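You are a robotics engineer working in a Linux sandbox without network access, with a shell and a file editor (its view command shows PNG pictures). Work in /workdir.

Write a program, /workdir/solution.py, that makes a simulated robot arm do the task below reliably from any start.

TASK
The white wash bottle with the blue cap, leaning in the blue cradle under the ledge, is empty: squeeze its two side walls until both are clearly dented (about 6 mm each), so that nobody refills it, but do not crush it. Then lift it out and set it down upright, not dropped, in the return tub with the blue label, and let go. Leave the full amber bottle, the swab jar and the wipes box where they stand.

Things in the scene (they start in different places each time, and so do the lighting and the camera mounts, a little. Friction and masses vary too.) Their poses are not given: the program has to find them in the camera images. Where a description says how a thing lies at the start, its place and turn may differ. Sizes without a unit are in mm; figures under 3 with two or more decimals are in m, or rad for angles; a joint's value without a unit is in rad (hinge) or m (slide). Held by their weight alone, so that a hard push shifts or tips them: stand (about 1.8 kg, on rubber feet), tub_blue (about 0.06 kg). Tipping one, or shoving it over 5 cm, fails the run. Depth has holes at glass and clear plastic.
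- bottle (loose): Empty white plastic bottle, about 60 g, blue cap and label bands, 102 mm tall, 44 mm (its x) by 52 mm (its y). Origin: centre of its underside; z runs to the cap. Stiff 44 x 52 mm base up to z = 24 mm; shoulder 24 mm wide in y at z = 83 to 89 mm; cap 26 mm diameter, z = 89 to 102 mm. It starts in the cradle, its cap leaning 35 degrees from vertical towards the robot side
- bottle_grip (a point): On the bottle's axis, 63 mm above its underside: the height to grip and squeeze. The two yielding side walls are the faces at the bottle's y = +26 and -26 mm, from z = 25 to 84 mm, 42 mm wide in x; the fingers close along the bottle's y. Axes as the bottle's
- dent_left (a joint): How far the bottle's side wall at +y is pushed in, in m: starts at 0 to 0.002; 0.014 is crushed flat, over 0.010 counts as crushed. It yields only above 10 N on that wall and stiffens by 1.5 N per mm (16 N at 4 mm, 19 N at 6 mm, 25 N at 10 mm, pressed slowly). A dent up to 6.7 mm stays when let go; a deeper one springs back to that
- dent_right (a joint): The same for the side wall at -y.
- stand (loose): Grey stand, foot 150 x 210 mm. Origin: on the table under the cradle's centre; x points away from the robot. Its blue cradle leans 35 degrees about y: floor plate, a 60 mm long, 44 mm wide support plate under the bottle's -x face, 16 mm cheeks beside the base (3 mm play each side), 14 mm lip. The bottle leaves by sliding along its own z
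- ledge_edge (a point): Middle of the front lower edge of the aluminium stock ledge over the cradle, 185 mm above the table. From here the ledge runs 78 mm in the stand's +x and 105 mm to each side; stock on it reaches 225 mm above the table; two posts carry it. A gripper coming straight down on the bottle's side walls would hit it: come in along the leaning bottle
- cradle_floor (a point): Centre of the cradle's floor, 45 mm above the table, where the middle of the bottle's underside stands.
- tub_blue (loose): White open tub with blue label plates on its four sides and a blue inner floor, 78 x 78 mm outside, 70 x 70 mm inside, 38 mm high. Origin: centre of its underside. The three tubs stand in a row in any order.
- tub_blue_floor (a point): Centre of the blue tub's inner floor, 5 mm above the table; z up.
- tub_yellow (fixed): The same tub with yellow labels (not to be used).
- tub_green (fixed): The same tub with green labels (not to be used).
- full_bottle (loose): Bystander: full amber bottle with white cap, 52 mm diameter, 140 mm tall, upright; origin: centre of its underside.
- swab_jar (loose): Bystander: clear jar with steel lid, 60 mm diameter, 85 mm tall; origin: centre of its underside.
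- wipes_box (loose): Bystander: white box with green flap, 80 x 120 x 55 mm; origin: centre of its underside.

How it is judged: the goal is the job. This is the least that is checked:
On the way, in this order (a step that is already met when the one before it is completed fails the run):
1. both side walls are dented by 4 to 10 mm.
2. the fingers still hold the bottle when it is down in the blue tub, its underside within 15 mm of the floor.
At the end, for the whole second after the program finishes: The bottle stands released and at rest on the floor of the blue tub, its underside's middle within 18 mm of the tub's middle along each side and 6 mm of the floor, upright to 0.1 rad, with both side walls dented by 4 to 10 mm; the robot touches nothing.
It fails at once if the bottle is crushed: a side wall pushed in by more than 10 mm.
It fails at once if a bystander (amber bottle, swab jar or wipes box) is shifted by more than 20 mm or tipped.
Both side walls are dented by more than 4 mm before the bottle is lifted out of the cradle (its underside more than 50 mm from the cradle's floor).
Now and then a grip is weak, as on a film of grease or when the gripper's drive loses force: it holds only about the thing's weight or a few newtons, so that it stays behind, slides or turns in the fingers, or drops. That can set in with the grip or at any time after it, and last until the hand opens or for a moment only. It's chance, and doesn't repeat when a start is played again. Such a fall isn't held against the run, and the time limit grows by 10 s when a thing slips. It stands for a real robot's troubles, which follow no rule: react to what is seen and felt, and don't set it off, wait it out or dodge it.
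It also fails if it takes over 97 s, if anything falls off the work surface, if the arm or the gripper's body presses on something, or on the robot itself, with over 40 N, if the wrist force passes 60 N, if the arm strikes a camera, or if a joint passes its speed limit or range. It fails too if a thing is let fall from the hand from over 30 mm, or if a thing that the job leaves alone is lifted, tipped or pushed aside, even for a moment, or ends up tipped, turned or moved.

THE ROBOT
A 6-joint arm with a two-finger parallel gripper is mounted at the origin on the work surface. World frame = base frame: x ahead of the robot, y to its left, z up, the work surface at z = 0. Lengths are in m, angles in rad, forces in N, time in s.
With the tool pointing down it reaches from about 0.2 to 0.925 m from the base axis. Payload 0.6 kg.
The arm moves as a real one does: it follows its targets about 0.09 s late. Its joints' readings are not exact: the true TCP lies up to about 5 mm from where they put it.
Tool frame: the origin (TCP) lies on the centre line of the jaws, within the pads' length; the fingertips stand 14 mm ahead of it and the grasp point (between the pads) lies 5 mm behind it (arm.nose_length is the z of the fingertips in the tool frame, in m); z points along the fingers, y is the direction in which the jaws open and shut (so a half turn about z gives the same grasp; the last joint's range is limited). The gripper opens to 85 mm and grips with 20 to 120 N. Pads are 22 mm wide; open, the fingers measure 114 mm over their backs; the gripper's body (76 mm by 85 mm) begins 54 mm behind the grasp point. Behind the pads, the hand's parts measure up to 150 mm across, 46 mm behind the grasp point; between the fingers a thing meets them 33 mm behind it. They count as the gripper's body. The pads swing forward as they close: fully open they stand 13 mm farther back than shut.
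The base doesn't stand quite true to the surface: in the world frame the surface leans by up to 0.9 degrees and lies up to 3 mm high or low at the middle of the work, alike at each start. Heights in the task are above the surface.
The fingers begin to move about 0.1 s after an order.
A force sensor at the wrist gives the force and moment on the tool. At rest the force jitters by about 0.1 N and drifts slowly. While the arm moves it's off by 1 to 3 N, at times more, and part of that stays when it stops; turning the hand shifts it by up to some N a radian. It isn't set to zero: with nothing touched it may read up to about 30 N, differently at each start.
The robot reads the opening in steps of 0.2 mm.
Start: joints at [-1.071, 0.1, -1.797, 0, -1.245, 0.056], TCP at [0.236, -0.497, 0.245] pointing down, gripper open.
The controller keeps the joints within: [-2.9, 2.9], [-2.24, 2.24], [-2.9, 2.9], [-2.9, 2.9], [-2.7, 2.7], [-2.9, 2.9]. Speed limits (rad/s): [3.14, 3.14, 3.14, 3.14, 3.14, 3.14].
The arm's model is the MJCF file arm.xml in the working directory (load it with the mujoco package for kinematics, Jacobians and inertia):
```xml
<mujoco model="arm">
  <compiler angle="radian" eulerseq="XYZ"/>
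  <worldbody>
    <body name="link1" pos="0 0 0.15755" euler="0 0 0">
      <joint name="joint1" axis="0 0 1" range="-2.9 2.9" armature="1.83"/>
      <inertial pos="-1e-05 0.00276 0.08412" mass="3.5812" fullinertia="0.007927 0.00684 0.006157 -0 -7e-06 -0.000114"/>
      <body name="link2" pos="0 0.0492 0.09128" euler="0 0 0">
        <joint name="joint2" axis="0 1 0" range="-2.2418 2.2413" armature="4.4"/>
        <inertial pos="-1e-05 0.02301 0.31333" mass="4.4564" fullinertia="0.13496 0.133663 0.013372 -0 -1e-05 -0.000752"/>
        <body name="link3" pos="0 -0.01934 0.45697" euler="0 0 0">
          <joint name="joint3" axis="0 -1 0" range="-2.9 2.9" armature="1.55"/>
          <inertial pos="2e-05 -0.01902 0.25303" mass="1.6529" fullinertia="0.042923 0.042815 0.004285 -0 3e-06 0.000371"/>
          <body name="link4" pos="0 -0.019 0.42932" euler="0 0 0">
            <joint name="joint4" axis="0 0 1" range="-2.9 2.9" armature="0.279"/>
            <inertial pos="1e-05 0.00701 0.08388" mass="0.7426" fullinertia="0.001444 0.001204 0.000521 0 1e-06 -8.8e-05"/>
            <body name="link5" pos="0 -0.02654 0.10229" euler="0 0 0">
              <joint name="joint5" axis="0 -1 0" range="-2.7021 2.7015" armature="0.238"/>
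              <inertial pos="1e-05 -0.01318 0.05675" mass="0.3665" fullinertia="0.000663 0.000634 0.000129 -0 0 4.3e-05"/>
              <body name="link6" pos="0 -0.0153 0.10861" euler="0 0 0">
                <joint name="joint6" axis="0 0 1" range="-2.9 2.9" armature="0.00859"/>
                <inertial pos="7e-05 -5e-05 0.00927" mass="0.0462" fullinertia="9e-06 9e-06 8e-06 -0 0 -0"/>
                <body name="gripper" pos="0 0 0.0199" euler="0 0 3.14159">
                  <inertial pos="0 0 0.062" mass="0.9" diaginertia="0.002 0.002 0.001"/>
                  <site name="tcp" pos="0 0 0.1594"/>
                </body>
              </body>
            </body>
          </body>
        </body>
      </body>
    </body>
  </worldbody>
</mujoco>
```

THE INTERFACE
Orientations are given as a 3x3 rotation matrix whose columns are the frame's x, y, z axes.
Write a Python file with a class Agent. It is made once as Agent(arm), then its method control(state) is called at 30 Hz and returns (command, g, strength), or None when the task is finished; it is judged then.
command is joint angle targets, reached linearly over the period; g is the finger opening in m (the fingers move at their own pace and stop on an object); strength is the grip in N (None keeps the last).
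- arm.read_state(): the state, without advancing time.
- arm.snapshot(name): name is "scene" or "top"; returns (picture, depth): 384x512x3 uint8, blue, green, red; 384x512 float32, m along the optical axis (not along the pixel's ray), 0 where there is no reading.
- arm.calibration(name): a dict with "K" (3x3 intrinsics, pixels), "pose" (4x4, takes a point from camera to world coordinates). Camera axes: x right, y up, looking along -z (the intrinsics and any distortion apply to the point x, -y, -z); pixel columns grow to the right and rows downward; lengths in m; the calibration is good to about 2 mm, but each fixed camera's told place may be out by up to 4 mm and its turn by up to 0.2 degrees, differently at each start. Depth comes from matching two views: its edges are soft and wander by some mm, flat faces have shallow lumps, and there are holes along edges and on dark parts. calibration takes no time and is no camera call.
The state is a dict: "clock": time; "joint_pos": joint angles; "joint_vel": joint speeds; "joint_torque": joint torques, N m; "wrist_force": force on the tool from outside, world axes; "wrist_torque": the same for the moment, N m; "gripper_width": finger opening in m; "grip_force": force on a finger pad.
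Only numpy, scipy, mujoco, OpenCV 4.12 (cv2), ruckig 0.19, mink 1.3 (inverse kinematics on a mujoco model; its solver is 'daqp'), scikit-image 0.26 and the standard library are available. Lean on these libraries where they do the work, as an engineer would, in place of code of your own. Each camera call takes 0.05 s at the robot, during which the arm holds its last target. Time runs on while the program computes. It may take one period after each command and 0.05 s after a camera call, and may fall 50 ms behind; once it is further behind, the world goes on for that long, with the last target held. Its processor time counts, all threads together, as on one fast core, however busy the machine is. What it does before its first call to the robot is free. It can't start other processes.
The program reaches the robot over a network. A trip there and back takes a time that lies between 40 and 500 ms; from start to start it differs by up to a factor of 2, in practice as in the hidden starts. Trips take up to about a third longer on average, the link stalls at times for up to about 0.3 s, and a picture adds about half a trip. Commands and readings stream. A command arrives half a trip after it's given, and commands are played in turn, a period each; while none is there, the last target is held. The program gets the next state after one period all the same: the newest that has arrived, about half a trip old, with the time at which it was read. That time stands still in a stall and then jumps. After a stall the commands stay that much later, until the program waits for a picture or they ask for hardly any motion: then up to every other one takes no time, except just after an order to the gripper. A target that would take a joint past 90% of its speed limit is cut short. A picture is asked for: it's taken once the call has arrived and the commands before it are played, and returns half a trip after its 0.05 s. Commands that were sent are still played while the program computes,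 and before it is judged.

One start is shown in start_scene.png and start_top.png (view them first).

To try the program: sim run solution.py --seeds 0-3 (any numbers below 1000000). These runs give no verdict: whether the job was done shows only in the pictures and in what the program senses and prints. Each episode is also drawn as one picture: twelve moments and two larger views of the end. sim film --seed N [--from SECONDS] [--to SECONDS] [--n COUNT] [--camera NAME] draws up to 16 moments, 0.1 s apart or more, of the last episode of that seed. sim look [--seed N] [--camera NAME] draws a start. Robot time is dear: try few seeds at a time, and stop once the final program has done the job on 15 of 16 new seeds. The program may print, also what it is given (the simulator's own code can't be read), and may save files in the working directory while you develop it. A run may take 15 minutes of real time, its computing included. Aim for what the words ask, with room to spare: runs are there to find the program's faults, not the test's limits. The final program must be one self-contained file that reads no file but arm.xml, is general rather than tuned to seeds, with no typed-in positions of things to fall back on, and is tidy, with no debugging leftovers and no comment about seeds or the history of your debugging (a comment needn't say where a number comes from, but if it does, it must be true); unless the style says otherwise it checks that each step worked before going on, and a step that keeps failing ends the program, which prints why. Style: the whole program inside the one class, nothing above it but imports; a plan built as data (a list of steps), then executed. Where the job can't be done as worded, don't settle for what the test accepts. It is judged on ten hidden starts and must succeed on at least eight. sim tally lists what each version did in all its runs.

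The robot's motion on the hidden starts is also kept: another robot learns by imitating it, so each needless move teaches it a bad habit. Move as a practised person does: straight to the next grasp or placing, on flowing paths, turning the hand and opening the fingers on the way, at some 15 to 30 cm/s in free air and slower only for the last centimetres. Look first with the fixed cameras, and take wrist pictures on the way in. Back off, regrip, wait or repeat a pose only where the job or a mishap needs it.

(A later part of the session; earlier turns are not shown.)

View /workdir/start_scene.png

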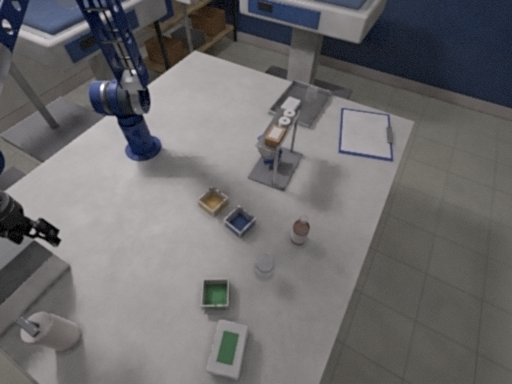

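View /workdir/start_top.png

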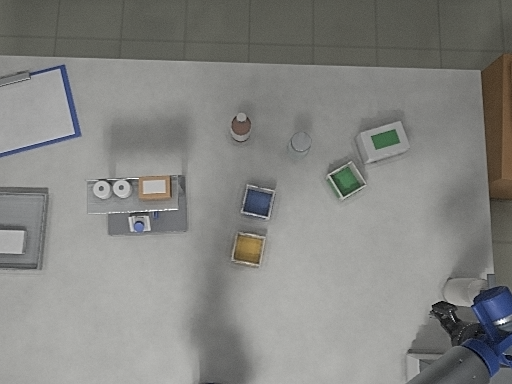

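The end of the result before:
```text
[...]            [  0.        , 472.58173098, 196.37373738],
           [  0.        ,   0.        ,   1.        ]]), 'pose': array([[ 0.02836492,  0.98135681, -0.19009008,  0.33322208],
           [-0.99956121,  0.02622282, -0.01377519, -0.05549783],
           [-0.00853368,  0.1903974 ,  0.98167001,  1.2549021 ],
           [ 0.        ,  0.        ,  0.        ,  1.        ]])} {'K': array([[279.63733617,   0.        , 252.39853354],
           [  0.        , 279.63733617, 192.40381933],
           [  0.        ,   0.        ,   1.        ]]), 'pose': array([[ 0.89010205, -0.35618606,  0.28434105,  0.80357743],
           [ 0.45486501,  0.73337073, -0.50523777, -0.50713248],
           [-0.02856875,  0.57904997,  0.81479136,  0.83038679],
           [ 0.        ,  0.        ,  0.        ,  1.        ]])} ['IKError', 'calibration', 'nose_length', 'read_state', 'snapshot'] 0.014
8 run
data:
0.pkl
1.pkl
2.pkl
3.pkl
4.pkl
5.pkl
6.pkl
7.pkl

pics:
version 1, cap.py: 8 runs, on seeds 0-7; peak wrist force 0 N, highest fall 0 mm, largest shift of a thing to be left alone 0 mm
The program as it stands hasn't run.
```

```bash
cd /workdir; cat > viz.py <<'E'
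import pickle,numpy as np,cv2,glob
D=[pickle.load(open(f'data/{k}.pkl','rb')) for k in range(8)]
for n in ('top','scene'):
    im=[d[n][0][0] for d in D]
    cv2.imwrite(f'pics/all_{n}.png',np.vstack([np.hstack(im[i:i+3]+[0*im[0]]*(3-len(im[i:i+3]))) for i in (0,3,6)]))
E
python viz.py
```

View /workdir/pics/all_top.png

View /workdir/pics/all_scene.png

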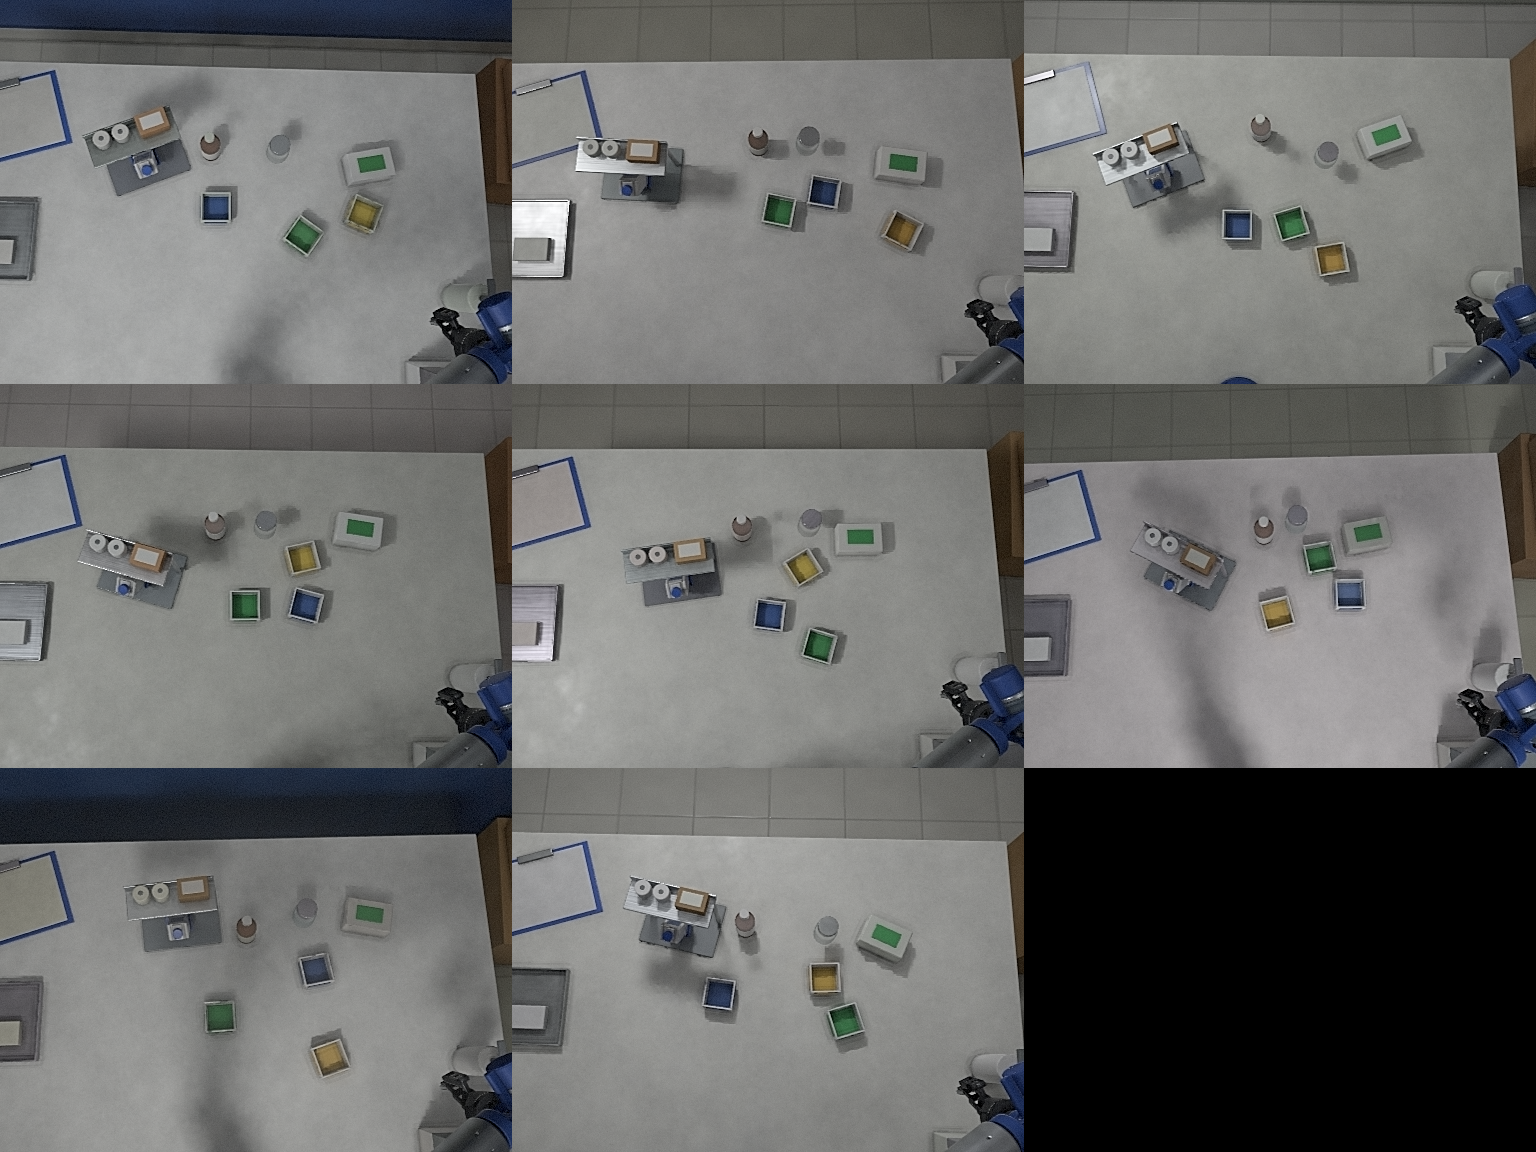

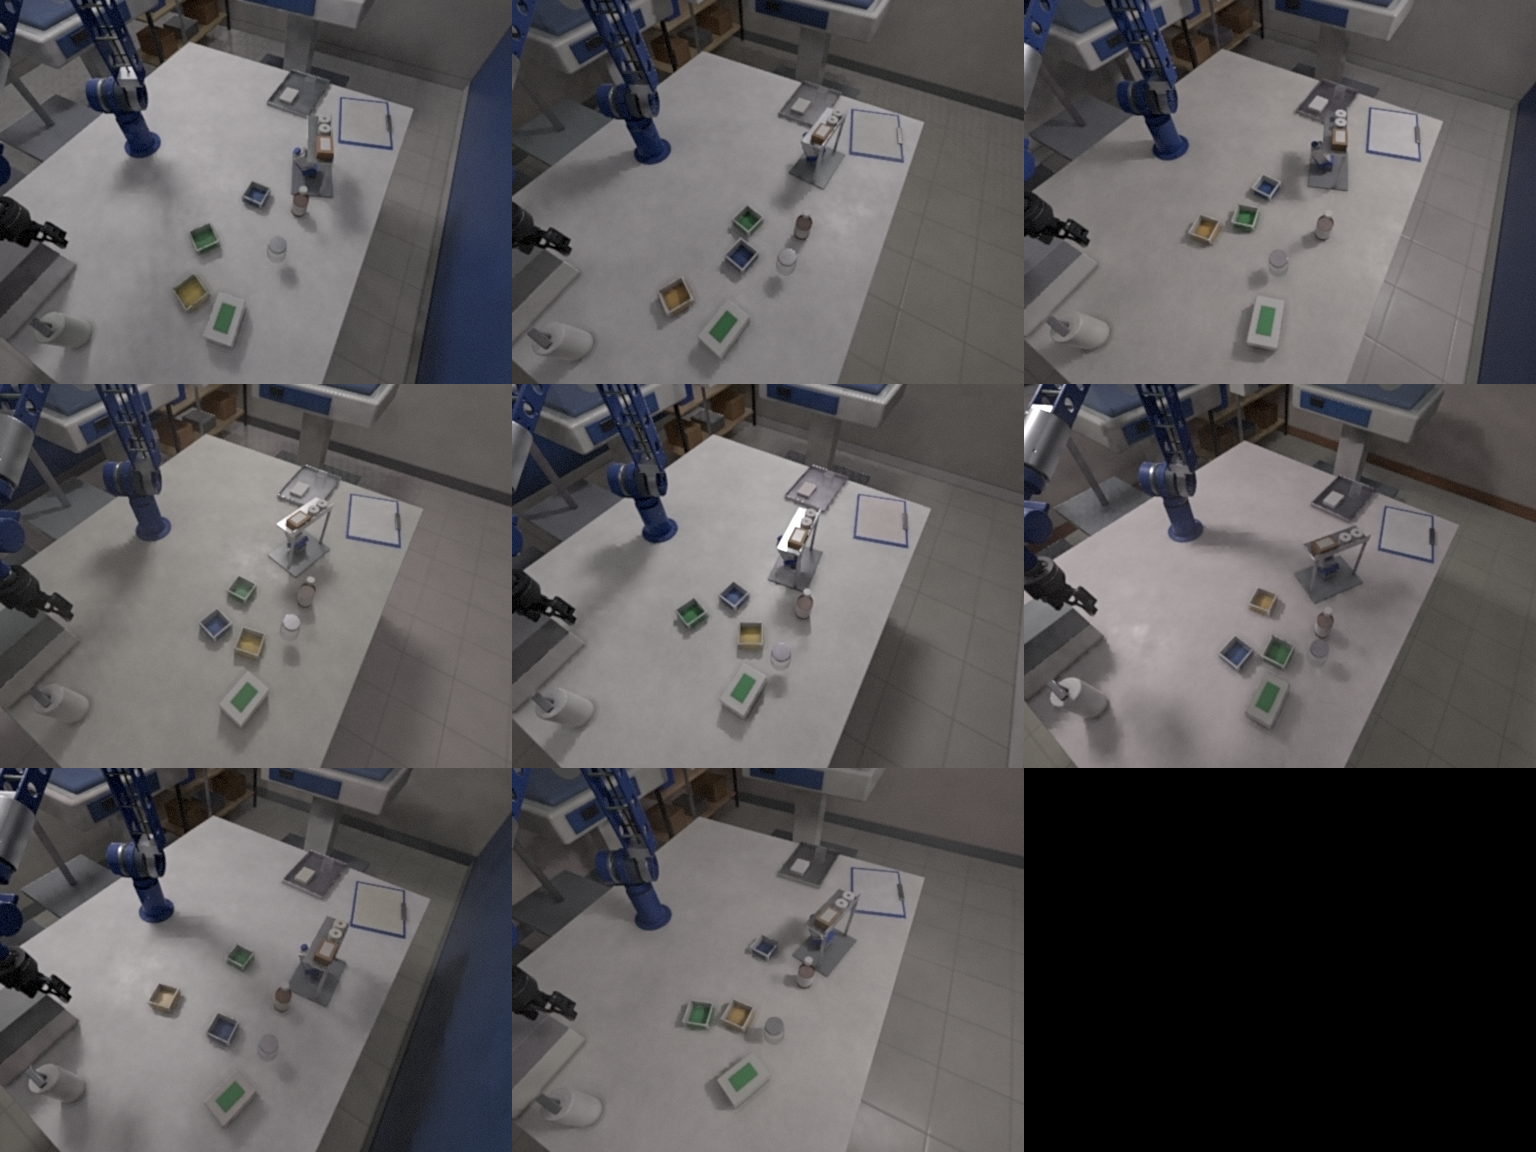

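```bash
cd /workdir; cat > common.py <<'E'
import pickle,numpy as np,cv2,glob
def load(k): return pickle.load(open(f'data/{k}.pkl','rb'))
def cloud(dep,cal):
    K,T=cal['K'],cal['pose']
    v,u=np.mgrid[:384,:512]
    P=np.stack([(u-K[0,2])/K[0,0]*dep,-(v-K[1,2])/K[1,1]*dep,-dep],-1)
    return P@T[:3,:3].T+T[:3,3]
E
cat > viz.py <<'E'
from common import *
cs=[(140,150),(118,170),(125,165),(130,185),(158,185),(160,185),(172,145),(160,145)]
rows=[]
for k in range(8):
    d=load(k); im,dep=d['top'][0]; P=cloud(dep,d['top_cal'])
    u,v=cs[k]; sl=np.s_[v-55:v+55,u-65:u+65]
    h=cv2.applyColorMap(np.clip((P[...,2]+.01)/.24*255,0,255).astype('u1'),cv2.COLORMAP_TURBO); h[dep==0]=0
    rows.append(np.hstack([cv2.resize(im[sl],None,fx=3.5,fy=3.5,interpolation=cv2.INTER_CUBIC),cv2.resize(h[sl],None,fx=3.5,fy=3.5,interpolation=0)]))
    m=(dep>0)&(abs(P[...,2])<.02)&(P[...,0]>.2)&(P[...,0]<.75)&(abs(P[...,1])<.4)
    for n in ('top','scene'):
        dep=d[n][0][1];P=cloud(dep,d[n+'_cal'])
        m=(dep>0)&(abs(P[...,2])<.02)&(P[...,0]>.2)&(P[...,0]<.75)&(abs(P[...,1])<.4)
        Q=P[m]
        for i in range(4):
            A=np.c_[Q[:,0]-.5,Q[:,1],np.ones(len(Q))];c=np.linalg.lstsq(A,Q[:,2],rcond=None)[0];r=Q[:,2]-A@c;Q=Q[abs(r)<2.5*r.std()]
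        print(k,n,c.round(4),r.std().round(4), (dep-d[n][1][1])[m&(d[n][1][1]>0)].std())
cv2.imwrite('pics/z.png',np.vstack([np.hstack(rows[i:i+2]) for i in (0,2,4,6)]))
d=load(0);im,dep=d['top'][0]; P=cloud(dep,d['top_cal'])
h=cv2.applyColorMap(np.clip((P[...,2]+.015)/.06*255,0,255).astype('u1'),cv2.COLORMAP_TURBO); h[dep==0]=0
cv2.imwrite('pics/h.png',cv2.resize(h,None,fx=3,fy=3,interpolation=0))
E
python viz.py
```

View /workdir/pics/z.png

View /workdir/pics/h.png

```text
0 top [-0.0085  0.0003 -0.0067] 0.003 0.003942834
0 scene [-0.009  -0.0025  0.0009] 0.002 0.0031121834
1 top [-0.0091 -0.003  -0.0052] 0.0029 0.003929982
1 scene [-0.0119 -0.001   0.002 ] 0.002 0.0029666235
2 top [-0.0108 -0.0061  0.0038] 0.0031 0.0039931713
2 scene [-0.0084 -0.0037 -0.006 ] 0.0021 0.0031889454
3 top [-0.0126 -0.003  -0.0019] 0.003 0.003978499
3 scene [-0.0103 -0.0003 -0.0012] 0.0022 0.003258106
4 top [-0.0101 -0.003  -0.0046] 0.0031 0.0040992135
4 scene [-0.0091 -0.0056 -0.0061] 0.0022 0.0033942934
5 top [-0.0083 -0.0029 -0.0045] 0.003 0.00396505
5 scene [-0.0101 -0.0033 -0.0002] 0.0024 0.0032508064
6 top [-0.0081 -0.005   0.0001] 0.0029 0.0037942554
6 scene [-0.0091 -0.002  -0.0009] 0.0021 0.0031785362
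7 top [-0.0083 -0.0044 -0.002 ] 0.003 0.003911941
7 scene [-0.0121 -0.0034  0.0003] 0.002 0.003106076
```

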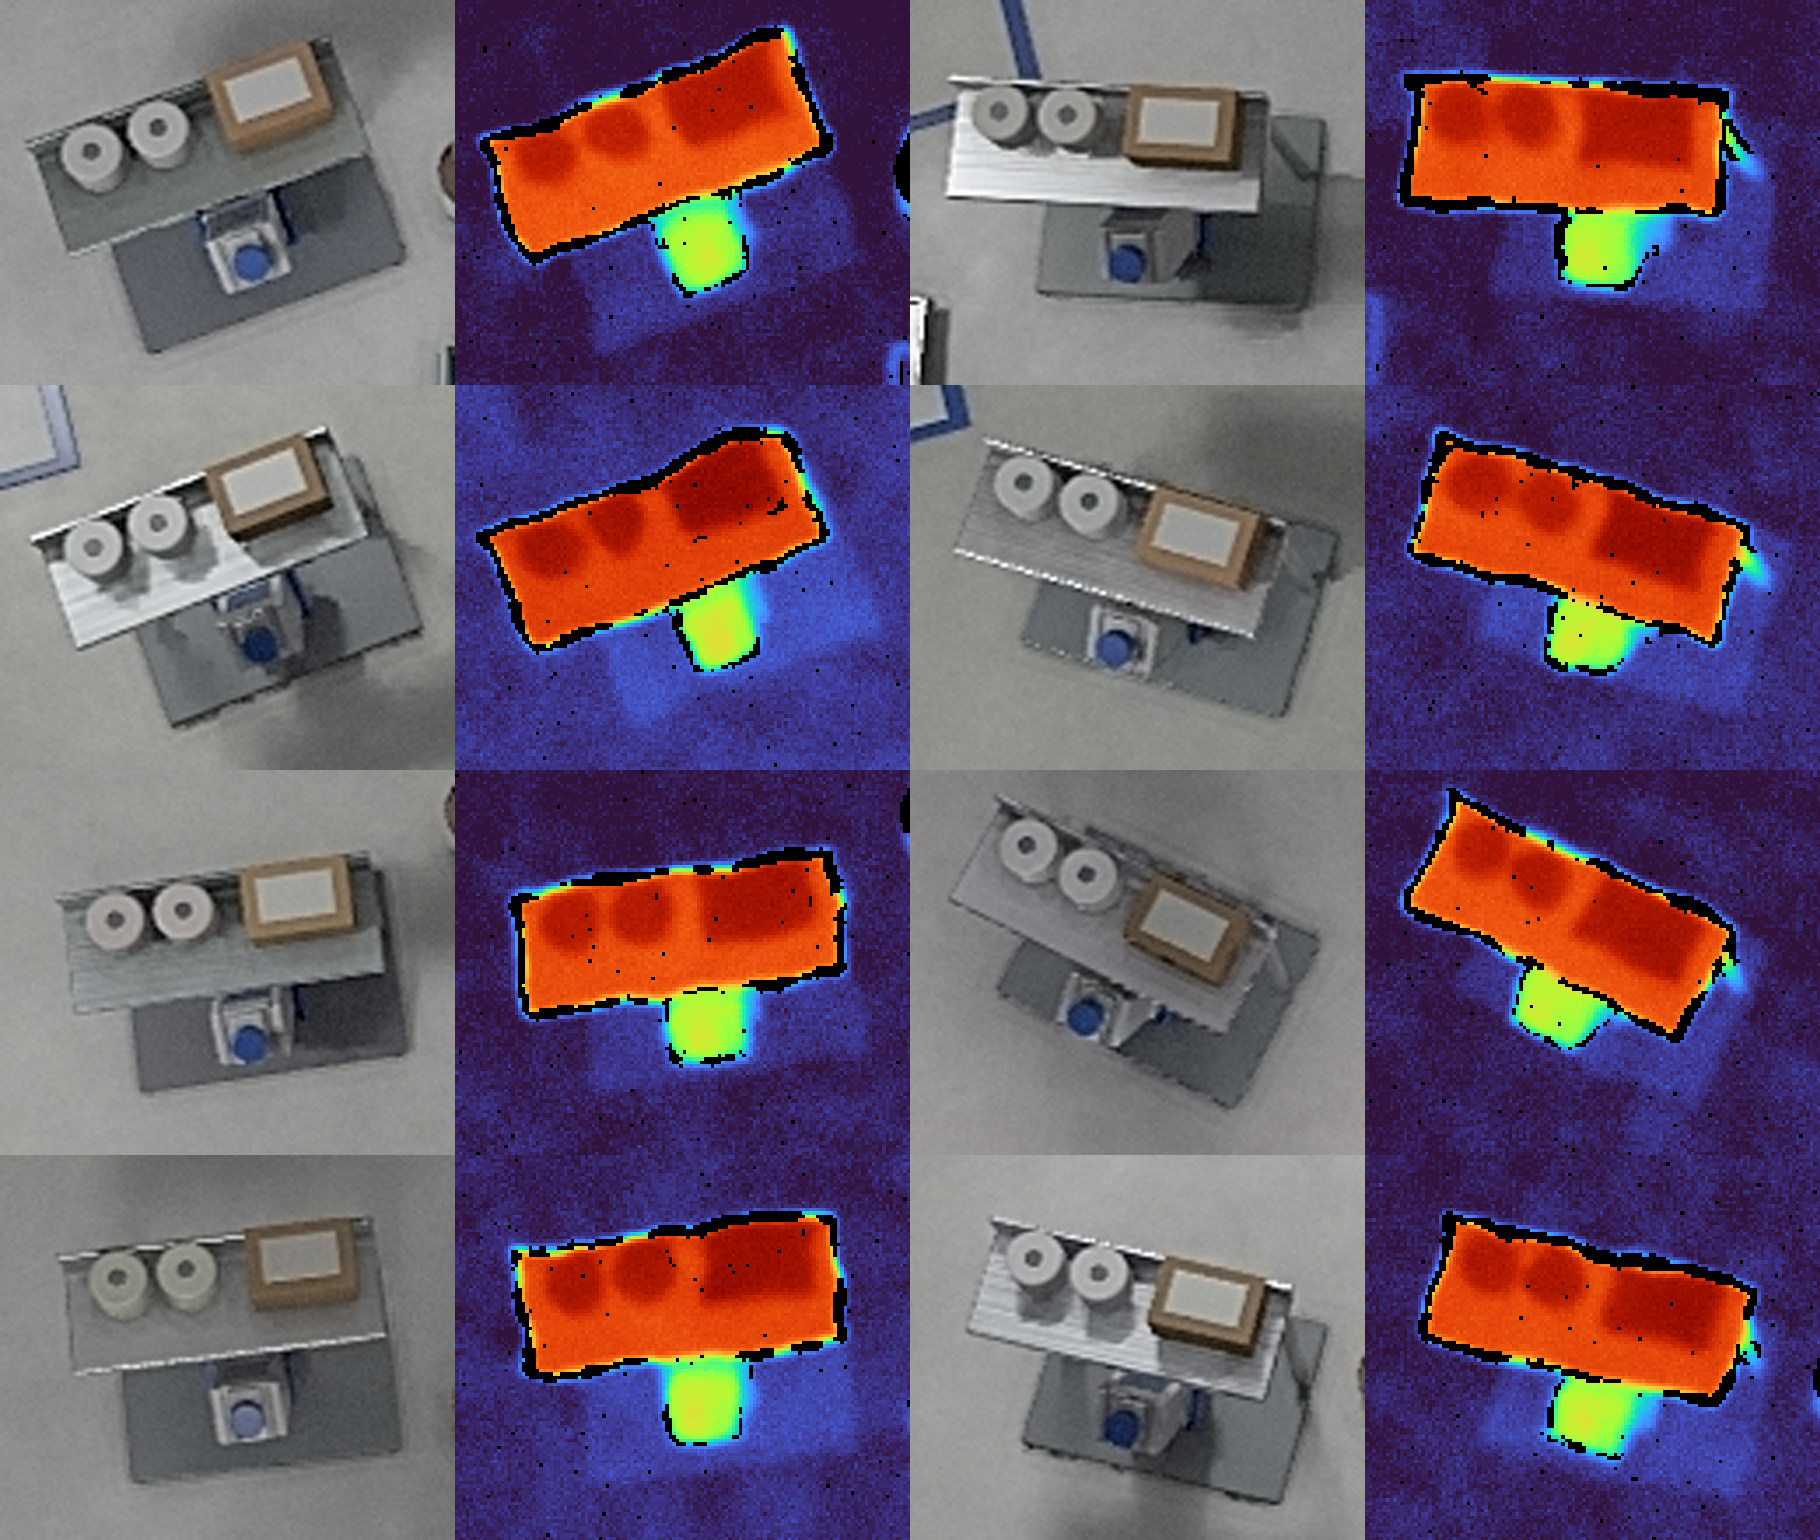

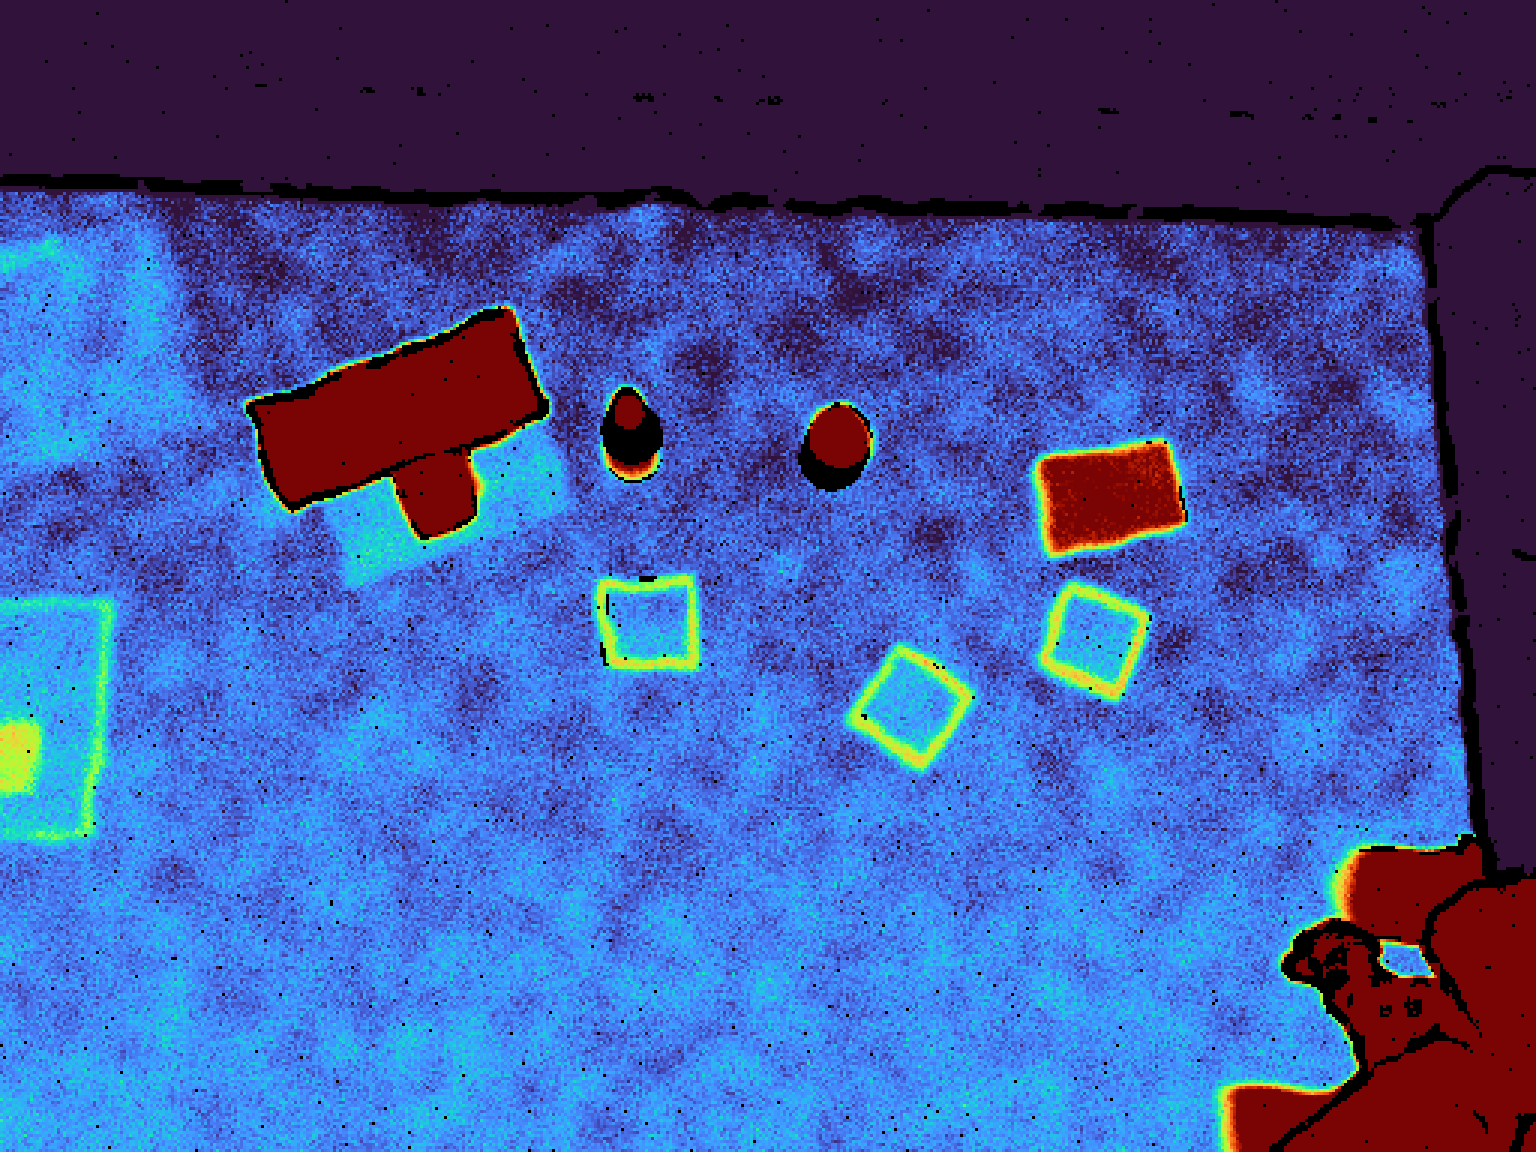

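```bash
cd /workdir; cat > p1.py <<'E'
from common import *
from scipy import ndimage as ni, optimize as op
def plane(P,dep):
    m=(dep>0)&(abs(P[...,2])<.025)&(P[...,0]>.2)&(P[...,0]<.75)&(abs(P[...,1])<.4)
    Q=P[m][::3]
    for i in range(4):
        A=np.c_[Q[:,:2],np.ones(len(Q))];c=np.linalg.lstsq(A,Q[:,2],rcond=None)[0];r=Q[:,2]-A@c;Q=Q[abs(r)<2.5*r.std()]
    return c
def proj(X,cal):
    K,T=cal['K'],cal['pose'];c=(X-T[:3,3])@T[:3,:3]
    return np.stack([K[0,2]+K[0,0]*c[...,0]/-c[...,2],K[1,2]+K[1,1]*c[...,1]/c[...,2]],-1)
def rect(im,cal,c,cen,yaw,h,half,res=.0005):
    g=np.arange(-half,half,res);a,b=np.meshgrid(g,g,indexing='ij')
    x=cen[0]+a*np.cos(yaw)-b*np.sin(yaw);y=cen[1]+a*np.sin(yaw)+b*np.cos(yaw)
    uv=proj(np.stack([x,y,c[0]*x+c[1]*y+c[2]+h],-1),cal).astype('f4')
    return cv2.remap(im,uv[...,0],uv[...,1],cv2.INTER_CUBIC),g
out=[];out2=[]
for k in range(8):
    d=load(k);im,dep=d['top'][0];cal=d['top_cal'];P=cloud(dep,cal);c=plane(P,dep)
    H=P[...,2]-P[...,:2]@c[:2]-c[2];H[dep==0]=np.nan
    f=im.astype('f4');bl=(f[...,0]-f[...,2])/(f[...,0]+f[...,2]+20)
    m=(bl>.12)&(H>.112)&(H<.15)&(np.hypot(P[...,0],P[...,1])>.2)
    m=ni.binary_opening(m,np.ones((3,3)))
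    L,n=ni.label(m);sz=np.bincount(L.ravel())[1:];m=L==sz.argmax()+1
    v,u=ni.center_of_mass(m);cap=P[m].mean(0)
    ray=cal['pose'][:3,:3]@[(u-cal['K'][0,2])/cal['K'][0,0],-(v-cal['K'][1,2])/cal['K'][0,0],-1];o=cal['pose'][:3,3]
    t=(c[2]+.126+c[:2]@o[:2]-o[2])/(ray[2]-c[:2]@ray[:2]);cp=o+t*ray
    lm=(H>.17)&(H<.24)&(np.linalg.norm(P[...,:2]-cap[:2],axis=-1)<.2)
    Q=P[lm][:,:2]
    def area(y):
        a=Q@[np.cos(y),np.sin(y)]; return a
    w,V=np.linalg.eigh(np.cov(Q.T));ax=V[:,0]*np.sign(V[:,0]@(Q.mean(0)-cap[:2]));yaw=np.arctan2(ax[1],ax[0])
    gr=cv2.cvtColor(im,cv2.COLOR_BGR2GRAY).astype('f4')
    res=[]
    for h,lo,hi in((.187,.0,.06),(.008,-.05,.01)):
        best=[]
        for dy in np.radians(np.arange(-6,6.1,.25)):
            r,g=rect(gr,cal,c,cp,yaw+dy,h,.1,.001)
            e=np.abs(np.gradient(r,axis=0)).clip(0,8)[:,abs(g)>.035].mean(1)*((g>lo)&(g<hi))
            best.append((e.max(),np.degrees(dy),g[e.argmax()]))
        res.append(np.round(max(best),3))
    R=np.array([[np.cos(yaw),-np.sin(yaw)],[np.sin(yaw),np.cos(yaw)]])
    print(k,sz,cap.round(4),cp.round(4),np.nanmean(H[m]).round(4),'yaw',np.degrees(yaw).round(1),((Q.mean(0)-cp[:2])@R).round(4),res)
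    out.append(rect(im,cal,c,cp,yaw,.187,.12)[0][::-1,::-1])
    m=(bl>.12)&(H<.04)&(np.hypot(P[...,0],P[...,1])>.2)
    m=ni.binary_opening(m,np.ones((7,7)));L,n=ni.label(m);sz=np.bincount(L.ravel())[1:];m=L==sz.argmax()+1
    tc=P[m].mean(0);print('   tub',sz,tc.round(3))
    s,sd=d['scene'][0];c2=plane(cloud(sd,d['scene_cal']),sd)
    out2.append(np.vstack([rect(im,cal,c,tc,0,.038,.06)[0],rect(s,d['scene_cal'],c2,tc,0,.038,.06)[0]]))
cv2.imwrite('pics/z.png',np.vstack([np.hstack(out[:4]),np.hstack(out[4:]),np.hstack(out2)]))
E
python p1.py
python - <<'E'
import mujoco,numpy as np
m=mujoco.MjModel.from_xml_path('/workdir/arm.xml');d=mujoco.MjData(m);d.qpos[:]=[-1.071, 0.1, -1.797, 0, -1.245, 0.056];mujoco.mj_forward(m,d);print(d.site_xpos,d.site_xmat.reshape(3,3).round(3))
E
```

View /workdir/pics/z.png

```text
0 [101] [0.6154 0.1606 0.1202] [0.6159 0.1609 0.1183] 0.1278 yaw 22.6 [ 0.0635 -0.0002] [array([ 7.794, -1.   ,  0.027]), array([ 7.999, -0.5  , -0.008])]
   tub [17077   519] [ 1.434 -0.198 -0.545]
1 [77] [0.5599 0.2729 0.1218] [0.5604 0.2736 0.1194] 0.1284 yaw -3.2 [ 0.0626 -0.0033] [array([8.   , 0.25 , 0.027]), array([ 7.586,  1.25 , -0.008])]
   tub [515] [ 0.573 -0.219  0.001]
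2 [80] [0.5559 0.1996 0.1285] [0.556  0.1997 0.128 ] 0.1265 yaw 21.7 [0.0639 0.0031] [array([8.   , 1.   , 0.029]), array([ 8.e+00,  5.e-01, -4.e-03])]
   tub [539] [0.464 0.009 0.01 ]
3 [75] [0.5247 0.2272 0.1234] [0.5247 0.2272 0.1231] 0.1262 yaw -16.2 [ 0.0631 -0.0029] [array([8.   , 1.   , 0.025]), array([ 5.4 ,  1.  , -0.01])]
   tub [516] [ 0.502 -0.232  0.005]
4 [77] [0.5179 0.1215 0.1213] [0.5179 0.1215 0.1209] 0.1264 yaw 7.6 [ 0.0626 -0.0009] [array([7.605, 0.75 , 0.024]), array([ 8.   ,  1.   , -0.009])]
   tub [484] [ 0.471 -0.112  0.002]
5 [74] [0.5668 0.1665 0.1195] [0.5666 0.1663 0.1204] 0.125 yaw -26.8 [ 0.0606 -0.0069] [array([ 7.68 , -2.   ,  0.025]), array([ 5.352, -1.   , -0.007])]
   tub [510] [ 0.546 -0.298  0.002]
6 [31] [0.6427 0.087  0.1254] [0.643  0.0871 0.1245] 0.127 yaw 5.6 [ 0.0662 -0.0035] [array([7.963, 0.5  , 0.029]), array([ 5.879,  0.25 , -0.006])]
   tub [19465   116   196   157   318] [ 1.255 -0.119 -0.241]
7 [74] [0.6216 0.1717 0.1227] [0.6217 0.1718 0.1223] 0.1264 yaw -11.2 [ 0.0601 -0.0039] [array([ 8.   , -1.   ,  0.026]), array([ 7.756e+00, -7.500e-01, -6.000e-03])]
   tub [471] [0.489 0.05  0.003]
[[ 0.23595406 -0.49676328  0.24525307]] [[ 0.429 -0.903 -0.   ]
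 [-0.903 -0.429  0.   ]
 [-0.     0.    -1.   ]]
```

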